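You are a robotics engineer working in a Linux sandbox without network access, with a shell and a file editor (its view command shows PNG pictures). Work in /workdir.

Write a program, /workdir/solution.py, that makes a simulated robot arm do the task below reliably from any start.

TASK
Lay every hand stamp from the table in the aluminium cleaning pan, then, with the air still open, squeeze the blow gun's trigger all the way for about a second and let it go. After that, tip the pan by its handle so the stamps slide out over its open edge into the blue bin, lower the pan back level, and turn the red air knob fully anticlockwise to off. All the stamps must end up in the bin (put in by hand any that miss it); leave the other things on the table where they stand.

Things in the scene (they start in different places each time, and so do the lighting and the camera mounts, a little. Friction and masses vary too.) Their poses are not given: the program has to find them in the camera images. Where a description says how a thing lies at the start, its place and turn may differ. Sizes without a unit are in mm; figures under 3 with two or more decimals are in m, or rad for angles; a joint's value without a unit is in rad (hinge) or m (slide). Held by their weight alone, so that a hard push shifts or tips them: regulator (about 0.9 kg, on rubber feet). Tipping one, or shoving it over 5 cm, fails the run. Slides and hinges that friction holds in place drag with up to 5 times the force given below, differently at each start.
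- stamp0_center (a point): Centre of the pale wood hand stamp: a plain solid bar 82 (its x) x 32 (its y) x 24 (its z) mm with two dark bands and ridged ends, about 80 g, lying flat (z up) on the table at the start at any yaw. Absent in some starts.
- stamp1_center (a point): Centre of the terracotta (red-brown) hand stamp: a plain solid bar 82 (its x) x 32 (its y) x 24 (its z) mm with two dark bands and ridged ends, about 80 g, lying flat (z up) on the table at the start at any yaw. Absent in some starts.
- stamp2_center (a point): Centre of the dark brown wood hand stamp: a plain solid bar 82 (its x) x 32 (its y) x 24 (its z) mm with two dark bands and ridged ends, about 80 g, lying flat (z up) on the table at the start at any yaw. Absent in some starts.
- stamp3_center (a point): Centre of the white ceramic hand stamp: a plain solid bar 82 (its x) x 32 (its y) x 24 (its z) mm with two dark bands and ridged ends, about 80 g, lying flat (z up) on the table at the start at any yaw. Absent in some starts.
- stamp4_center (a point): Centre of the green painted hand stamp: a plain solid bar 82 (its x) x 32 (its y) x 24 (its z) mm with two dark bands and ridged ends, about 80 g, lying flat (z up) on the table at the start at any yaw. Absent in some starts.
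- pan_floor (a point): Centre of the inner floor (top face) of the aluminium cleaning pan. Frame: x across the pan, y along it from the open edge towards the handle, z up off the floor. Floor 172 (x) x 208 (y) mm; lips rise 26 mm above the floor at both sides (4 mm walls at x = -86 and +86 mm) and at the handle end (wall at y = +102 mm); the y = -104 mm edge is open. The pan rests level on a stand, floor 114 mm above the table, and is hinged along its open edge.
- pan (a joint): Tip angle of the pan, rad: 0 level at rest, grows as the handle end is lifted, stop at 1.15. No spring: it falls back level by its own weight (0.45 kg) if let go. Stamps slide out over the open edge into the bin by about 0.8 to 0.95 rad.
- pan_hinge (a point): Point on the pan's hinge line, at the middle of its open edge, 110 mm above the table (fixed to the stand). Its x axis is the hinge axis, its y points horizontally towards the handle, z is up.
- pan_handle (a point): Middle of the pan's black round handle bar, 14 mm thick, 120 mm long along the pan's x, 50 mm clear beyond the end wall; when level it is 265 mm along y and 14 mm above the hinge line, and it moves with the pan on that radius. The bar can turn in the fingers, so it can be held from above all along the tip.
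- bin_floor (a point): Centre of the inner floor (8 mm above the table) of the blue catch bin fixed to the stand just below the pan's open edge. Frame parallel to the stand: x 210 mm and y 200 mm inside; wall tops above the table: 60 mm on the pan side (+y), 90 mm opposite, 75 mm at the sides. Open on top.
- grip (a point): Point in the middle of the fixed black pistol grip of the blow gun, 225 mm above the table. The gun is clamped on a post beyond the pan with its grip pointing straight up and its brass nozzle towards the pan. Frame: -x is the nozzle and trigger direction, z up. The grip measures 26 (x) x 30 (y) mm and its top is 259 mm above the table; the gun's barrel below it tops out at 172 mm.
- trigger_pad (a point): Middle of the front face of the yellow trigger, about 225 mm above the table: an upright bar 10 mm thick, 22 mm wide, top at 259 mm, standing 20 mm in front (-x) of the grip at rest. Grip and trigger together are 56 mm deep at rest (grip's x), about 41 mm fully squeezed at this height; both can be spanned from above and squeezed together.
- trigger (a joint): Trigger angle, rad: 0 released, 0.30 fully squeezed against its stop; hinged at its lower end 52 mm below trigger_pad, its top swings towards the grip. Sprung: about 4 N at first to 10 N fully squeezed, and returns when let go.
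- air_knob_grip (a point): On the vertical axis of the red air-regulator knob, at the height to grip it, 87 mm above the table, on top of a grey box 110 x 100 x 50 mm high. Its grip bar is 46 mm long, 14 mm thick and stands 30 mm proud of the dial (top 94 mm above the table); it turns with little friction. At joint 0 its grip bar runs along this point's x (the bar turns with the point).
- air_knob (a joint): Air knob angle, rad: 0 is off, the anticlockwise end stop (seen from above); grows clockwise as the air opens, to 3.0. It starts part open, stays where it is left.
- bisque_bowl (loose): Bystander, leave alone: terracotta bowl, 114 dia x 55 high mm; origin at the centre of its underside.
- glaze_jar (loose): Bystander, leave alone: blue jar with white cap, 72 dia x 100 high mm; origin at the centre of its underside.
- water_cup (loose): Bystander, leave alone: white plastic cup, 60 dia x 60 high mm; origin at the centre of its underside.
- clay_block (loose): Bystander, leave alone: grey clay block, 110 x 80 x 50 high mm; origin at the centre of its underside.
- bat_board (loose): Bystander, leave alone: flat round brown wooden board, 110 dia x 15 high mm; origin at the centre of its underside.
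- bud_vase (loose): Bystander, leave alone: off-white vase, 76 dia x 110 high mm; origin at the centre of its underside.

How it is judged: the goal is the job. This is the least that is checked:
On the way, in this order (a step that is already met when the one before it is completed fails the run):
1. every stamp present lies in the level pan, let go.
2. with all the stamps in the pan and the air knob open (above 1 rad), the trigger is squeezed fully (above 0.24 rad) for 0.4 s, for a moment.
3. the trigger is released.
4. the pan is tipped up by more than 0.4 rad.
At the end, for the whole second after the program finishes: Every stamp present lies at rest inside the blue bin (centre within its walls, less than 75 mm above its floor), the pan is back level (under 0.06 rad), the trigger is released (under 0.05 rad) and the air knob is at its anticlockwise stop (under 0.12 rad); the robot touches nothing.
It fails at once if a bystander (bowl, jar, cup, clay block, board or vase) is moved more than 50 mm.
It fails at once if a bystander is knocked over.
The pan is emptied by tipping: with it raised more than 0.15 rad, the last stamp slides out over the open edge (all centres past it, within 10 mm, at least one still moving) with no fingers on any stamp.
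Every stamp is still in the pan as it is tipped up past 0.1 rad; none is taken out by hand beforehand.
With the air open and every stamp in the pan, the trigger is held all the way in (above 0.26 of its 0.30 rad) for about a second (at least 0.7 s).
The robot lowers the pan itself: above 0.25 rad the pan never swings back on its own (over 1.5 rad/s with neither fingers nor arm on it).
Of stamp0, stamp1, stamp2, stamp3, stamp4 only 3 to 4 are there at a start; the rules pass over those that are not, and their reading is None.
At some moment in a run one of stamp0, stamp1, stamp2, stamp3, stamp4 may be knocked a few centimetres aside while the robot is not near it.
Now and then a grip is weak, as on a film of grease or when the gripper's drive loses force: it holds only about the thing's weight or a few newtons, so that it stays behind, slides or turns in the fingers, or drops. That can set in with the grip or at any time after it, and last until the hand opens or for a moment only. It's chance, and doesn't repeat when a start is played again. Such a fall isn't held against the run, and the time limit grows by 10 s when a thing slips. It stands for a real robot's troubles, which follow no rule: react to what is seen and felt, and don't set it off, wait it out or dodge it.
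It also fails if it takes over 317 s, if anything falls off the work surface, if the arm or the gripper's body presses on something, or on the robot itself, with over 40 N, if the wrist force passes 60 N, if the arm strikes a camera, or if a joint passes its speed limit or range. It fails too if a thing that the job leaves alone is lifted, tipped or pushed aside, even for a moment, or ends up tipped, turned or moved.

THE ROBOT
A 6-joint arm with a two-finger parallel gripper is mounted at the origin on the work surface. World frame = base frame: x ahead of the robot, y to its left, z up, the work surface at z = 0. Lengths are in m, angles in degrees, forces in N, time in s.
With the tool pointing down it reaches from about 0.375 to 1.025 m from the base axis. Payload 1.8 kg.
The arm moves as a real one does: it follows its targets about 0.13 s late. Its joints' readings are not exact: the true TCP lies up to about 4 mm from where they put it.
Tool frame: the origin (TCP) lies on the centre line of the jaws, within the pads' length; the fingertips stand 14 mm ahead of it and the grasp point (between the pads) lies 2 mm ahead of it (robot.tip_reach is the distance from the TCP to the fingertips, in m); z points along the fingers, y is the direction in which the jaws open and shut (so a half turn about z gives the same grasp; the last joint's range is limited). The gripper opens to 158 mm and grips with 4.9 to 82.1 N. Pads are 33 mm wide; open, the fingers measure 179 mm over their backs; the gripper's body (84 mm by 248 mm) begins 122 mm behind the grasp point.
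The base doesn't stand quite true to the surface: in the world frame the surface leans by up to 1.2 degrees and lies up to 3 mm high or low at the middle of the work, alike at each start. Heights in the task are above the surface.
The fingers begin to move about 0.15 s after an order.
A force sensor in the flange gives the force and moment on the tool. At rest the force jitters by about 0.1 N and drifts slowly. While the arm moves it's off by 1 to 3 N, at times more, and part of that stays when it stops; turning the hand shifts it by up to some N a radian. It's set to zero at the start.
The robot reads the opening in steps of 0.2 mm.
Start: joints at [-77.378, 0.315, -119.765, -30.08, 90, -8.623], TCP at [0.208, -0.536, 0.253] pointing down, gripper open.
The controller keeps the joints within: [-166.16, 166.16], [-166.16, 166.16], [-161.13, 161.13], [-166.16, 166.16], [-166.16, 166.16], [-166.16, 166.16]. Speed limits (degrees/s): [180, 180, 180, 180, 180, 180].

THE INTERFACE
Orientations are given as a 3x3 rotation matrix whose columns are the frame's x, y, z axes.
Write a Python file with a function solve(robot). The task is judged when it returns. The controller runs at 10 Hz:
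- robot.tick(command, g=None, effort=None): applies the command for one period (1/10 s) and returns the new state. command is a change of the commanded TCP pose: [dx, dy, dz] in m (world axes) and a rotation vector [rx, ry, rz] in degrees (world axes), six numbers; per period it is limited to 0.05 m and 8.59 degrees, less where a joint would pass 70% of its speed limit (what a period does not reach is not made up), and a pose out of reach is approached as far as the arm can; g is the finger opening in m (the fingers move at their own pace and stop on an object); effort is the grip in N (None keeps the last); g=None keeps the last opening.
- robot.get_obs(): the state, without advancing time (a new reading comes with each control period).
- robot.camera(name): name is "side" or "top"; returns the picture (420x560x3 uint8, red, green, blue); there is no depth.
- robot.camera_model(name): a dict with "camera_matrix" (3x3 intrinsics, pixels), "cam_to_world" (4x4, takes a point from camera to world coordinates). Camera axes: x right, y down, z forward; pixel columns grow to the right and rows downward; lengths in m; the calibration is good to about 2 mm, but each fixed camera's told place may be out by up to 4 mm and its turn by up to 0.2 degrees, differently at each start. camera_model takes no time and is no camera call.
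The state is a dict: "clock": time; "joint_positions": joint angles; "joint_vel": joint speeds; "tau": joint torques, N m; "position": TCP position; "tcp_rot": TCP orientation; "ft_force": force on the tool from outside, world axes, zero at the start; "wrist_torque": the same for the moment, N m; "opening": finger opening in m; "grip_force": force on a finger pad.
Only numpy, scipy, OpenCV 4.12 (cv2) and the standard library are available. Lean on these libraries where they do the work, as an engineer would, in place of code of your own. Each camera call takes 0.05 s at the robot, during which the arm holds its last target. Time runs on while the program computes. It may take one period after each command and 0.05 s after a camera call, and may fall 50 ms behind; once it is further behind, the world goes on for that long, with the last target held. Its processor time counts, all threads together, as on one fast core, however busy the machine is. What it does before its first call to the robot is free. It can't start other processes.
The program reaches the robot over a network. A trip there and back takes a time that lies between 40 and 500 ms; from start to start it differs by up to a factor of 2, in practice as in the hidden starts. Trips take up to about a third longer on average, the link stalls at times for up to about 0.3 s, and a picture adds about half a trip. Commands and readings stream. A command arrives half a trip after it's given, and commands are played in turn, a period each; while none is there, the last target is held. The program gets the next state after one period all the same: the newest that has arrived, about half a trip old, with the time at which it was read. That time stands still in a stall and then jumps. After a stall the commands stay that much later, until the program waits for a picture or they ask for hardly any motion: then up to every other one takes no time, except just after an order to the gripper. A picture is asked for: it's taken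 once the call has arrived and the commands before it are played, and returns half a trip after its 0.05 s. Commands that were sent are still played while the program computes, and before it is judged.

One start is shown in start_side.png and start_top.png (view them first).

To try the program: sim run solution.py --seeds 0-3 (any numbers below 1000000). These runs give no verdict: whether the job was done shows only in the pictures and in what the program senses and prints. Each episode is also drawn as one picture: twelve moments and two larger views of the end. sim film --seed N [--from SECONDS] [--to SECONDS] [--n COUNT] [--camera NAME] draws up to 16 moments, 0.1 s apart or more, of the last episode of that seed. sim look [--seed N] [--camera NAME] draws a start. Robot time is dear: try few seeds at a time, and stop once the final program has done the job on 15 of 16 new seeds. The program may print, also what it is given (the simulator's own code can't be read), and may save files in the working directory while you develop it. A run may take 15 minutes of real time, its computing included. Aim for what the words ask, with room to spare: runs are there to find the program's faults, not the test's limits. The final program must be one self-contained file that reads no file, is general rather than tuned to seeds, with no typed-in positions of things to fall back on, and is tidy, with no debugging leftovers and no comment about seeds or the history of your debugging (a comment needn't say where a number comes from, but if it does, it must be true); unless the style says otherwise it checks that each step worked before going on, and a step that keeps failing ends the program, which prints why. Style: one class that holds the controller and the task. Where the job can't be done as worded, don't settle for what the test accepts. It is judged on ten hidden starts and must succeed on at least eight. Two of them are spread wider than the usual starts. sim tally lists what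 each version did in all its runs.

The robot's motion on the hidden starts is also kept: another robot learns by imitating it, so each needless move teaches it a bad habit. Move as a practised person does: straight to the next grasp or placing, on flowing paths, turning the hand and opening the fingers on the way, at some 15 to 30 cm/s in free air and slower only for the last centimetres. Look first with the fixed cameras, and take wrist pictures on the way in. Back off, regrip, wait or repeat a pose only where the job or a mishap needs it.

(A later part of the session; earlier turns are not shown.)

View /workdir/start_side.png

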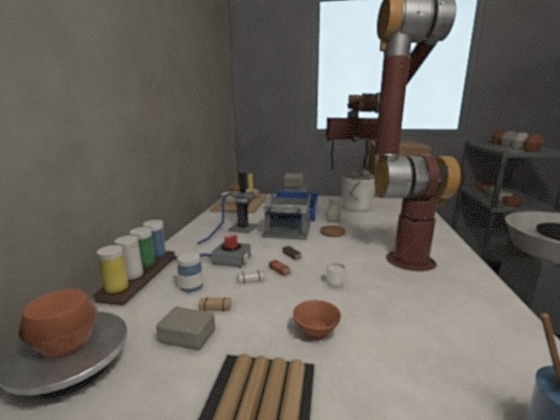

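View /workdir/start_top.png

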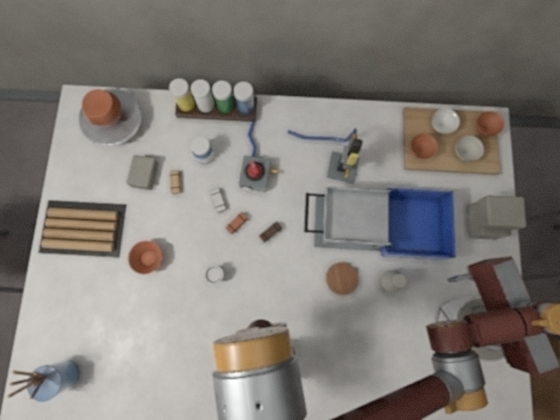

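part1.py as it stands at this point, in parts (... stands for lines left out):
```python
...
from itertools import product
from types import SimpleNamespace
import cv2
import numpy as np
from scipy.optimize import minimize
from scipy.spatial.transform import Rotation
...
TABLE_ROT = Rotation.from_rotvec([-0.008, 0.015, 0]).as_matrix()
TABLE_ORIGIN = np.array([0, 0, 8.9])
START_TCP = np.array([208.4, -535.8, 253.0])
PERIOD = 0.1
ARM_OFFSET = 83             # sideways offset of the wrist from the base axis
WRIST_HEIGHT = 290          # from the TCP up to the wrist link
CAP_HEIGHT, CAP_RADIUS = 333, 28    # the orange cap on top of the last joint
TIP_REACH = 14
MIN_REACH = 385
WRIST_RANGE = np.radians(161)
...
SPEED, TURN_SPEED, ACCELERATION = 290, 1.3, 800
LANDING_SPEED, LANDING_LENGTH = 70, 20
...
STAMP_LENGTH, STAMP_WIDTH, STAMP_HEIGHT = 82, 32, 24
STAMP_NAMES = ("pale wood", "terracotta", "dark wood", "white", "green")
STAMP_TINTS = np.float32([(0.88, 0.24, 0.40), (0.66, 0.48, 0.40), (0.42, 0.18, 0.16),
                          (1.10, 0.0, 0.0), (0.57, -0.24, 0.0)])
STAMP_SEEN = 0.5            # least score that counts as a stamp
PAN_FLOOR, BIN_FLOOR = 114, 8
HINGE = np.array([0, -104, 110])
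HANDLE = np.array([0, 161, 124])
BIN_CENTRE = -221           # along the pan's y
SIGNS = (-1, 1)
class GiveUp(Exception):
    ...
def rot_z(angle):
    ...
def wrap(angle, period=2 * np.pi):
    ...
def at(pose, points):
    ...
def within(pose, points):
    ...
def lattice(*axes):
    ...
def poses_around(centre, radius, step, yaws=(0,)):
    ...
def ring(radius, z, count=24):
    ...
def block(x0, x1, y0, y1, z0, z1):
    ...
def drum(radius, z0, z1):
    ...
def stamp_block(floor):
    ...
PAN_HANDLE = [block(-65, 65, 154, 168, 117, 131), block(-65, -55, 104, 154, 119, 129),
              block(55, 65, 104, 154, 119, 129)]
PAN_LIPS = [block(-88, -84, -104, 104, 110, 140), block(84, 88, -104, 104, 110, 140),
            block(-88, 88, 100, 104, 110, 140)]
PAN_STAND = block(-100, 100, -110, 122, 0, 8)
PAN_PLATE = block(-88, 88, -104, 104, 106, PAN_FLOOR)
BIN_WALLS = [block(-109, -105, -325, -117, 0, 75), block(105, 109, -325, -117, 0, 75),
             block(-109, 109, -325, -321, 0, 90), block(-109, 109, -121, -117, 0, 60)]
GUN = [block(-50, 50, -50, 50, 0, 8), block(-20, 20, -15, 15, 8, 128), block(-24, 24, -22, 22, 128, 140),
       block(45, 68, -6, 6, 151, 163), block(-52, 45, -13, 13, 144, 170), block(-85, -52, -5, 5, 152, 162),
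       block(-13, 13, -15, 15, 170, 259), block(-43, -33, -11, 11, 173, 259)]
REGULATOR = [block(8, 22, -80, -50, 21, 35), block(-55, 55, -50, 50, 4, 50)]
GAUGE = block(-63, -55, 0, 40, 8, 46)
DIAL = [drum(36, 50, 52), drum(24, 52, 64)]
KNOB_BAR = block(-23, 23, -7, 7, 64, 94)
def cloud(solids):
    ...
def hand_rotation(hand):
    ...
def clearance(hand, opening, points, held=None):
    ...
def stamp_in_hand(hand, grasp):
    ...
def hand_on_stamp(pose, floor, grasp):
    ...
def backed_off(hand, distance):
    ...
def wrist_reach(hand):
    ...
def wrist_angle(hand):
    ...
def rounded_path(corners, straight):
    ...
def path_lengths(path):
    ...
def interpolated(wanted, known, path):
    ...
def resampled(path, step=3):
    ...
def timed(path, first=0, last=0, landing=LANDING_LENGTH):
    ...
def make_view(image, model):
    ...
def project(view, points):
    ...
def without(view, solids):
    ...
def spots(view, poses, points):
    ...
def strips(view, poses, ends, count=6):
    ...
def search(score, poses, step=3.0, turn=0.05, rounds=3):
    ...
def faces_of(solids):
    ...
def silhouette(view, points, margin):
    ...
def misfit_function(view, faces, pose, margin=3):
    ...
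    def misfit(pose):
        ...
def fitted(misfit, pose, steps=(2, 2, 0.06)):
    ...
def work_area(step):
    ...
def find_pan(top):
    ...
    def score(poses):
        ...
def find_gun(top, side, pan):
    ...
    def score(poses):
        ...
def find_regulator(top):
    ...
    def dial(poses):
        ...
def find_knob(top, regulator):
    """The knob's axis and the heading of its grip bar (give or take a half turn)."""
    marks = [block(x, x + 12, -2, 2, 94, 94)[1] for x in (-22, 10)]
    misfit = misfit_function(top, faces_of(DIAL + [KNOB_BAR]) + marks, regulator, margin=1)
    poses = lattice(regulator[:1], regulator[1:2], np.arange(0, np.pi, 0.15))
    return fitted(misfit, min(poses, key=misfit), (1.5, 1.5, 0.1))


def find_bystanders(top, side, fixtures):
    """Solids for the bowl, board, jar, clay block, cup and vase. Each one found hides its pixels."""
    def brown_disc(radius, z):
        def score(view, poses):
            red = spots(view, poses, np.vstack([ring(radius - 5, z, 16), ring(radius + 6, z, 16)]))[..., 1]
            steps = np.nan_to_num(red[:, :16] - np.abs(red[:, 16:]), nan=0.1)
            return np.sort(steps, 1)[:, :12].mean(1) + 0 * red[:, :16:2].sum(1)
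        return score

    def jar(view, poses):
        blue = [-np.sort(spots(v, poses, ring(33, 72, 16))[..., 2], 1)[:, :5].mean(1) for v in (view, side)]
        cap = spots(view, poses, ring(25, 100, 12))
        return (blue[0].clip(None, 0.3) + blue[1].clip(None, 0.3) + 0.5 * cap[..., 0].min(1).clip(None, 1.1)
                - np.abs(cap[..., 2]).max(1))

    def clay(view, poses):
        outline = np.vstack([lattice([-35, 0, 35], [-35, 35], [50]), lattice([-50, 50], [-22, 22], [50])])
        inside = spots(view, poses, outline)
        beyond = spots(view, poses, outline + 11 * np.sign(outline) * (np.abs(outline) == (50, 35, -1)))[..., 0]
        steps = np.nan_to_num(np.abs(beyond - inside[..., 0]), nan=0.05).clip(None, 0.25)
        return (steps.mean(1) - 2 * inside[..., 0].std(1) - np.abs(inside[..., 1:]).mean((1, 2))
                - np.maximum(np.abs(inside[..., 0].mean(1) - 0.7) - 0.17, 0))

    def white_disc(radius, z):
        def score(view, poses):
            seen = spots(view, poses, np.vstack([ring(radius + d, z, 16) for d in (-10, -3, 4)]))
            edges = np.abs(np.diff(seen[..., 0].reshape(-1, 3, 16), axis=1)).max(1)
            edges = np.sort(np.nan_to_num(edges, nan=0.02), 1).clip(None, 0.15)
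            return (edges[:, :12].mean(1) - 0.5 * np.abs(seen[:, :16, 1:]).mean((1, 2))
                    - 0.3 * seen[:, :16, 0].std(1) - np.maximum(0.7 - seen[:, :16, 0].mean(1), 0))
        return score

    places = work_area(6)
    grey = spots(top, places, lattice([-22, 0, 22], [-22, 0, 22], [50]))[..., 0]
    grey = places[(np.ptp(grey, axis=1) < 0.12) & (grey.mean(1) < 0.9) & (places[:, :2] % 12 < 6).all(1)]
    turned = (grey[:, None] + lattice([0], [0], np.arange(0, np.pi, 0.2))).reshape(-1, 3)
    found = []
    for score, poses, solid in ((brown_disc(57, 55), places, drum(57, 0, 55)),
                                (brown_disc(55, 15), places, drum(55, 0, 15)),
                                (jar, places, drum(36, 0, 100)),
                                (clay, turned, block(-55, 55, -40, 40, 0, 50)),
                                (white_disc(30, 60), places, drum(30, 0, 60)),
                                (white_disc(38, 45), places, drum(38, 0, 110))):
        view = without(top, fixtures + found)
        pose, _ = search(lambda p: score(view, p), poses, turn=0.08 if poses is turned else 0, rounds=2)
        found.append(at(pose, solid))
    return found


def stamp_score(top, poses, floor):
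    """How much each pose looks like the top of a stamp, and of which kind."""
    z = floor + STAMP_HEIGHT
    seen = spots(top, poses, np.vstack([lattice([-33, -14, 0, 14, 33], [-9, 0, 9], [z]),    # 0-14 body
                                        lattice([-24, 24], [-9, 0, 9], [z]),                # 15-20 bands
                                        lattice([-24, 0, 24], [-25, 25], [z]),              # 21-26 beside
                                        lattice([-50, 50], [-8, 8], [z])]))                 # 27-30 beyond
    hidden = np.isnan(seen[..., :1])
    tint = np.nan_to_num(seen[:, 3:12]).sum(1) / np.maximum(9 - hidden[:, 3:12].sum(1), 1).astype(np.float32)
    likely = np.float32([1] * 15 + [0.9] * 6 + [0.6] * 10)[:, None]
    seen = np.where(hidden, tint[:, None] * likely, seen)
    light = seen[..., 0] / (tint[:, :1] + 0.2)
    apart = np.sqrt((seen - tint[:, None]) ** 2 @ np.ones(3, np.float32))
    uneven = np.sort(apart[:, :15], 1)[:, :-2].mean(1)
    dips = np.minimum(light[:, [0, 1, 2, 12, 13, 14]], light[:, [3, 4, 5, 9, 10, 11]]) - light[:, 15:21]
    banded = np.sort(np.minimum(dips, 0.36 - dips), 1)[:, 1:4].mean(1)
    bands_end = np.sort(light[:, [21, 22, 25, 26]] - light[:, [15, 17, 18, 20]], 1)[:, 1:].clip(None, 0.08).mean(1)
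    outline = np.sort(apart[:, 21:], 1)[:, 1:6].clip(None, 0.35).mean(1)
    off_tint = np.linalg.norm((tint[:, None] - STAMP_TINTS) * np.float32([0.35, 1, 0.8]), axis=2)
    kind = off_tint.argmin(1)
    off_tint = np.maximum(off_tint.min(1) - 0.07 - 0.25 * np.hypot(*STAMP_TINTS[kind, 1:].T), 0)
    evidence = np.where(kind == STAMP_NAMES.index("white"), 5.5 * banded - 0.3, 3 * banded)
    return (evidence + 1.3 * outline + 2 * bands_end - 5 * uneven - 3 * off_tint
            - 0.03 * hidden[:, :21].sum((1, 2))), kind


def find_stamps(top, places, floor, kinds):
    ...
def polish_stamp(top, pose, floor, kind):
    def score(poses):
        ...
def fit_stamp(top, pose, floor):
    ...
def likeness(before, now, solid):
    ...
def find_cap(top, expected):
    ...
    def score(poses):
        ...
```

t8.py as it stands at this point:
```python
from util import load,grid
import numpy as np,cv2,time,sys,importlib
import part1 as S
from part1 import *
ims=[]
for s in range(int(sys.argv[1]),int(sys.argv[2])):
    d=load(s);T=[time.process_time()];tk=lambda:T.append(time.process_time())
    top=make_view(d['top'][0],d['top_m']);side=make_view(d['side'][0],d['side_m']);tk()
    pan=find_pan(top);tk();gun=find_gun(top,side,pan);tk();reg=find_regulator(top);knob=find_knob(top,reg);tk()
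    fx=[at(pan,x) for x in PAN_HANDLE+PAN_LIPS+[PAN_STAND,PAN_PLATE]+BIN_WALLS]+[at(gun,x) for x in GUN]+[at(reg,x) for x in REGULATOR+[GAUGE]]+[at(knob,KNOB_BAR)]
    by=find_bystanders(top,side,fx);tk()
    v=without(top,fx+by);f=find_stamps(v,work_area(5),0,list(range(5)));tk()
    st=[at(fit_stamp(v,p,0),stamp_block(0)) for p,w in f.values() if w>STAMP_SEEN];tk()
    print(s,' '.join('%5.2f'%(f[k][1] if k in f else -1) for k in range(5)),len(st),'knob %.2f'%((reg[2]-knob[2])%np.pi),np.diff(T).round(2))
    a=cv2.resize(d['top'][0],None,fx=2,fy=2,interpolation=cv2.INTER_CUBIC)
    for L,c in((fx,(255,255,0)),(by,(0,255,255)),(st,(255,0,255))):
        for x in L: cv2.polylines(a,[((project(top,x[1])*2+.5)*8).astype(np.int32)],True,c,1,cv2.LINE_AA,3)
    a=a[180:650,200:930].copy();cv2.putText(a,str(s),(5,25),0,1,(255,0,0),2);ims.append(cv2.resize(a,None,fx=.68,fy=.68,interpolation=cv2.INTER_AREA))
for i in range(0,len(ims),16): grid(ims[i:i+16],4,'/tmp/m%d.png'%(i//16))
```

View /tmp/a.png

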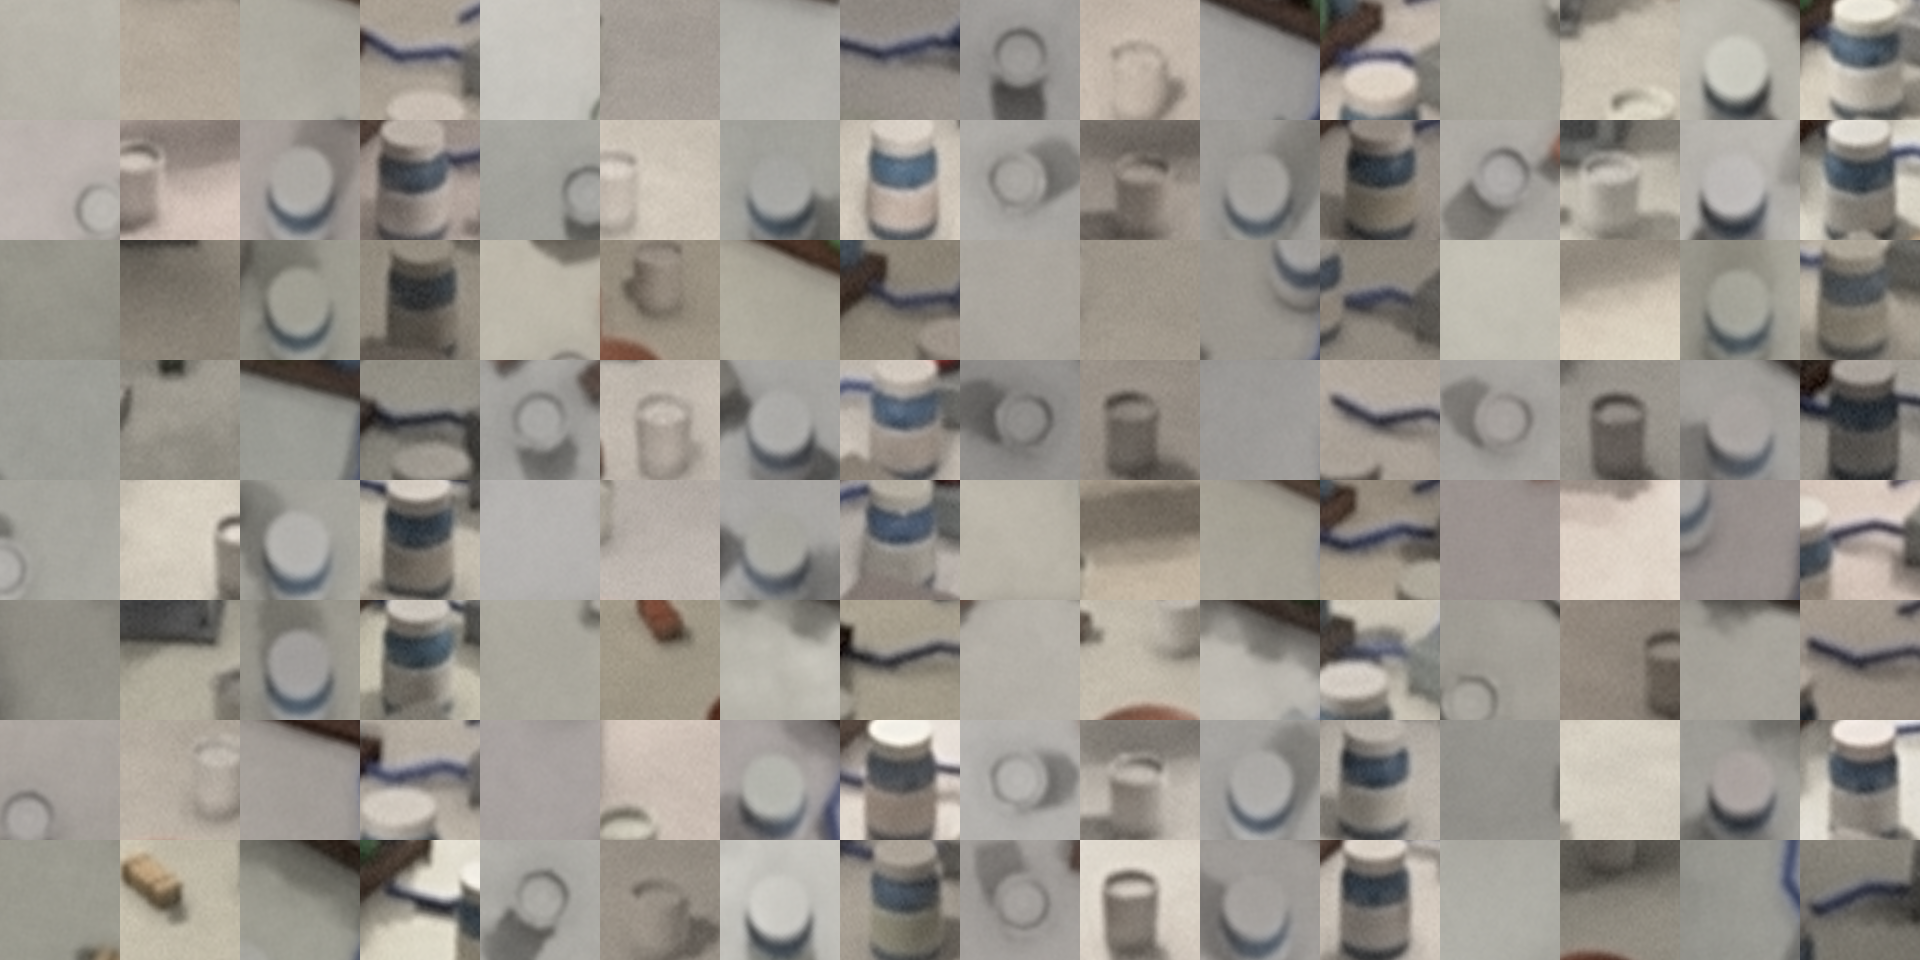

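```bash
cd /workdir; python3 - <<'E'
t=open('part1.py').read()
a=t.index('def find_bystanders');b=t.index('def stamp_score')
t=t[:a]+'''def facing(view, poses):
    """The poses, turned so that their x axes point at the camera."""
    return np.c_[poses[:, :2], np.arctan2(view.eye[1] - poses[:, 1], view.eye[0] - poses[:, 0])]


def find_brown_disc(top, radius, height):
    """The bowl or the board, as a solid."""
    def score(poses):
        red = spots(top, poses, np.vstack([ring(radius - 5, height, 12), ring(radius + 6, height, 12)]))[..., 1]
        return np.sort(red[:, :12] - np.abs(np.nan_to_num(red[:, 12:])), 1)[:, :9].mean(1)

    places = work_area(6)
    places = places[spots(top, places, ring(30, height, 3))[..., 1].min(1) > 0.1]
    return [at(search(score, places, turn=0, rounds=2)[0], drum(radius, 0, height))] if len(places) else []


def find_jar(top, side, places):
    """The jar, from the blue band between its white cap and its label."""
    def score(poses):
        front = np.vstack([ring(36, z, 10)[[0, 1, -1]] for z in (70, 62, 35)] + [ring(24, 100, 6)])
        yellow = np.array([spots(view, facing(view, poses), front)[..., 2] for view in (top, side)])
        blue = -yellow[..., :6].mean(2)
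        return blue.min(0) + 0.3 * blue.mean(0) - np.abs(yellow[..., 6:]).mean((0, 2))

    return at(search(score, places, turn=0, rounds=2)[0], drum(36, 0, 100))


def find_cup(top, side, places):
    """The cup, from the thin shadow inside its rim."""
    def score(poses):
        seen = spots(top, poses, np.vstack([ring(radius, 57, 12) for radius in (18, 25, 31)]))
        inner, shadow, rim = seen[..., 0].reshape(-1, 3, 12).transpose(1, 0, 2)
        lines = np.nan_to_num(np.minimum(inner, rim) - shadow + 0.5 * (inner - shadow)).clip(-0.03, 0.1)
        far_wall = np.vstack([ring(27, z, 12)[5:8] for z in (46, 56, 66)])
        below, wall, above = spots(side, facing(side, poses), far_wall)[..., 0].reshape(-1, 3, 3).mean(2).T
        return (lines.mean(1) + 0.15 * ((below + above) / 2 - wall).clip(-0.1, 0.1)
                - 0.5 * inner.std(1) - 0.3 * np.abs(seen[:, :24, 1:].mean(1)).sum(1))

    return at(search(score, places, step=2, turn=0, rounds=2)[0], drum(30, 0, 60))


def find_clay(top, places):
    """The clay block, an even grey rectangle with the lighter table around it."""
    def outline(grow):
        return np.vstack([lattice([-38, 0, 38], [-40 - grow, 40 + grow], [50]),
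                          lattice([-55 - grow, 55 + grow], [-24, 0, 24], [50])])

    def score(poses):
        seen = spots(top, poses, np.vstack([outline(-6), outline(5), outline(24)]))
        inside, near, far = seen[..., 0].reshape(-1, 3, 12).transpose(1, 0, 2)
        steps = np.nan_to_num(np.abs(near - inside)).clip(None, 0.2) + np.nan_to_num(far - inside).clip(0, 0.15)
        return steps.mean(1) - 2 * inside.std(1) - np.abs(seen[:, :12, 1:]).mean((1, 2))

    grey = spots(top, places, ring(27, 50, 8))[..., 0]
    places = places[np.argsort(np.nan_to_num(3 * np.ptp(grey, axis=1) + grey.mean(1), nan=9))[:400]]
    poses = (places[:, None] + lattice([0], [0], np.arange(0, np.pi, 0.13))).reshape(-1, 3)
    return at(search(score, poses, turn=0.06, rounds=2)[0], block(-55, 55, -40, 40, 0, 50))


'''+t[b:]
open('part1.py','w').write(t)
t=open('t8.py').read()
t=t.replace("by=find_bystanders(top,side,fx);tk()","by=find_brown_disc(without(top,fx),57,55);by+=find_brown_disc(without(top,fx+by),55,15);tk()")
t=t.replace("    print(s,","""    pl=work_area(5);pl=pl[within(pan,pl)[:,1]>170]
    by.append(find_jar(without(top,fx+by+st),side,pl));by.append(find_clay(without(top,fx+by+st),pl));by.append(find_cup(without(top,fx+by+st),side,pl));tk()
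    print(s,""")
open('t8.py','w').write(t)
E
python3 t8.py 0 32
```

View /tmp/m0.png

View /tmp/m1.png

```text
0  0.83  0.25  0.75  0.04  0.82 3 knob 1.61 [0.01 0.15 0.15 0.09 0.03 0.85 0.04 0.13]
1  0.84  0.67  0.14  0.29  0.84 3 knob 1.32 [0.01 0.13 0.16 0.09 0.03 0.55 0.02 0.08]
2  0.83  0.70  0.79  0.78 -1.00 4 knob 1.52 [0.   0.07 0.14 0.1  0.03 0.94 0.05 0.24]
3  0.75  0.26  0.05  0.65  0.87 3 knob 2.23 [0.02 0.25 0.15 0.08 0.03 0.75 0.02 0.27]
4  0.83  0.28  0.76  0.82 -1.00 3 knob 2.52 [0.03 0.23 0.15 0.08 0.03 0.98 0.04 0.21]
5  0.90  0.70  0.16  0.33  0.87 3 knob 1.63 [0.01 0.27 0.16 0.08 0.03 0.87 0.04 0.14]
6  0.91  0.71  0.31  0.76  0.50 3 knob 2.12 [0.01 0.12 0.14 0.09 0.02 0.82 0.04 0.11]
7  0.85  0.73  0.22  0.79  0.63 4 knob 1.87 [0.   0.1  0.12 0.08 0.02 0.82 0.06 0.12]
8  0.25  0.82  0.77  0.36  0.97 3 knob 2.01 [0.01 0.12 0.13 0.06 0.02 0.73 0.02 0.08]
9  0.86  0.75  0.64  0.23 -1.00 3 knob 1.99 [0.   0.09 0.15 0.09 0.03 0.85 0.04 0.28]
10  0.15  0.21  0.72  0.77  0.74 3 knob 2.38 [0.02 0.23 0.16 0.09 0.04 0.76 0.02 0.12]
11  0.70  0.29  0.80  0.06  0.83 3 knob 1.96 [0.   0.22 0.09 0.05 0.02 0.74 0.02 0.1 ]
12  0.83  0.23  0.32  0.83  0.68 3 knob 1.87 [0.01 0.08 0.1  0.07 0.03 0.78 0.03 0.11]
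13  0.84  0.78  0.68  0.65 -1.00 4 knob 2.61 [0.   0.12 0.13 0.09 0.03 0.67 0.03 0.12]
14  0.90  0.78  0.13  0.90  0.89 4 knob 2.04 [0.01 0.24 0.15 0.09 0.03 0.82 0.06 0.14]
15  0.21  0.69  0.42  0.74 -1.00 2 knob 1.92 [0.01 0.1  0.15 0.08 0.03 0.7  0.03 0.21]
16  0.33  0.72  0.62  0.82 -1.00 3 knob 1.88 [0.02 0.27 0.14 0.08 0.03 0.89 0.05 0.11]
17  0.82  0.22  0.71  0.73  0.71 4 knob 2.33 [0.01 0.11 0.14 0.1  0.03 0.78 0.05 0.09]
18  0.88  0.27  0.82  0.77 -1.00 3 knob 1.63 [0.   0.1  0.12 0.07 0.02 0.85 0.03 0.23]
19  0.80  0.74  0.23  0.78  0.09 3 knob 2.08 [0.02 0.26 0.12 0.08 0.03 0.76 0.04 0.26]
20  0.88  0.22  0.73  0.89  0.76 4 knob 1.88 [0.03 0.24 0.13 0.08 0.03 1.17 0.06 0.19]
21  0.76  0.72  0.66  0.68 -1.00 4 knob 2.45 [0.01 0.21 0.12 0.09 0.03 0.83 0.06 0.15]
22  0.84  0.28  0.78  0.14  0.84 3 knob 1.74 [0.01 0.1  0.17 0.11 0.03 0.84 0.06 0.12]
23  0.90  0.21  0.18  0.83  0.84 3 knob 1.81 [0.01 0.13 0.15 0.09 0.03 0.81 0.05 0.13]
24  0.87  0.69  0.17  0.68 -1.00 3 knob 1.76 [0.01 0.12 0.14 0.09 0.02 0.73 0.05 0.13]
25  0.71  0.72  0.68  0.18  0.75 4 knob 1.63 [0.   0.12 0.15 0.09 0.03 0.85 0.05 0.19]
26  0.83  0.72  0.76  0.08 -1.00 3 knob 1.59 [0.01 0.2  0.12 0.07 0.03 0.83 0.03 0.11]
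27  0.79  0.21  0.74  0.85 -1.00 3 knob 1.75 [0.   0.1  0.11 0.08 0.03 0.79 0.03 0.24]
28  0.90  0.74  0.27  0.80  0.90 4 knob 2.37 [0.03 0.26 0.15 0.09 0.03 0.92 0.06 0.3 ]
29  0.83  0.72  0.17  0.28  0.93 3 knob 1.43 [0.03 0.21 0.15 0.09 0.03 0.7  0.05 0.28]
30  0.21  0.75  0.75  0.82  0.85 4 knob 2.29 [0.03 0.25 0.11 0.07 0.03 0.92 0.06 0.13]
31  0.85  0.24  0.76  0.12  0.93 3 knob 1.74 [0.   0.11 0.15 0.08 0.03 0.86 0.04 0.14]
```

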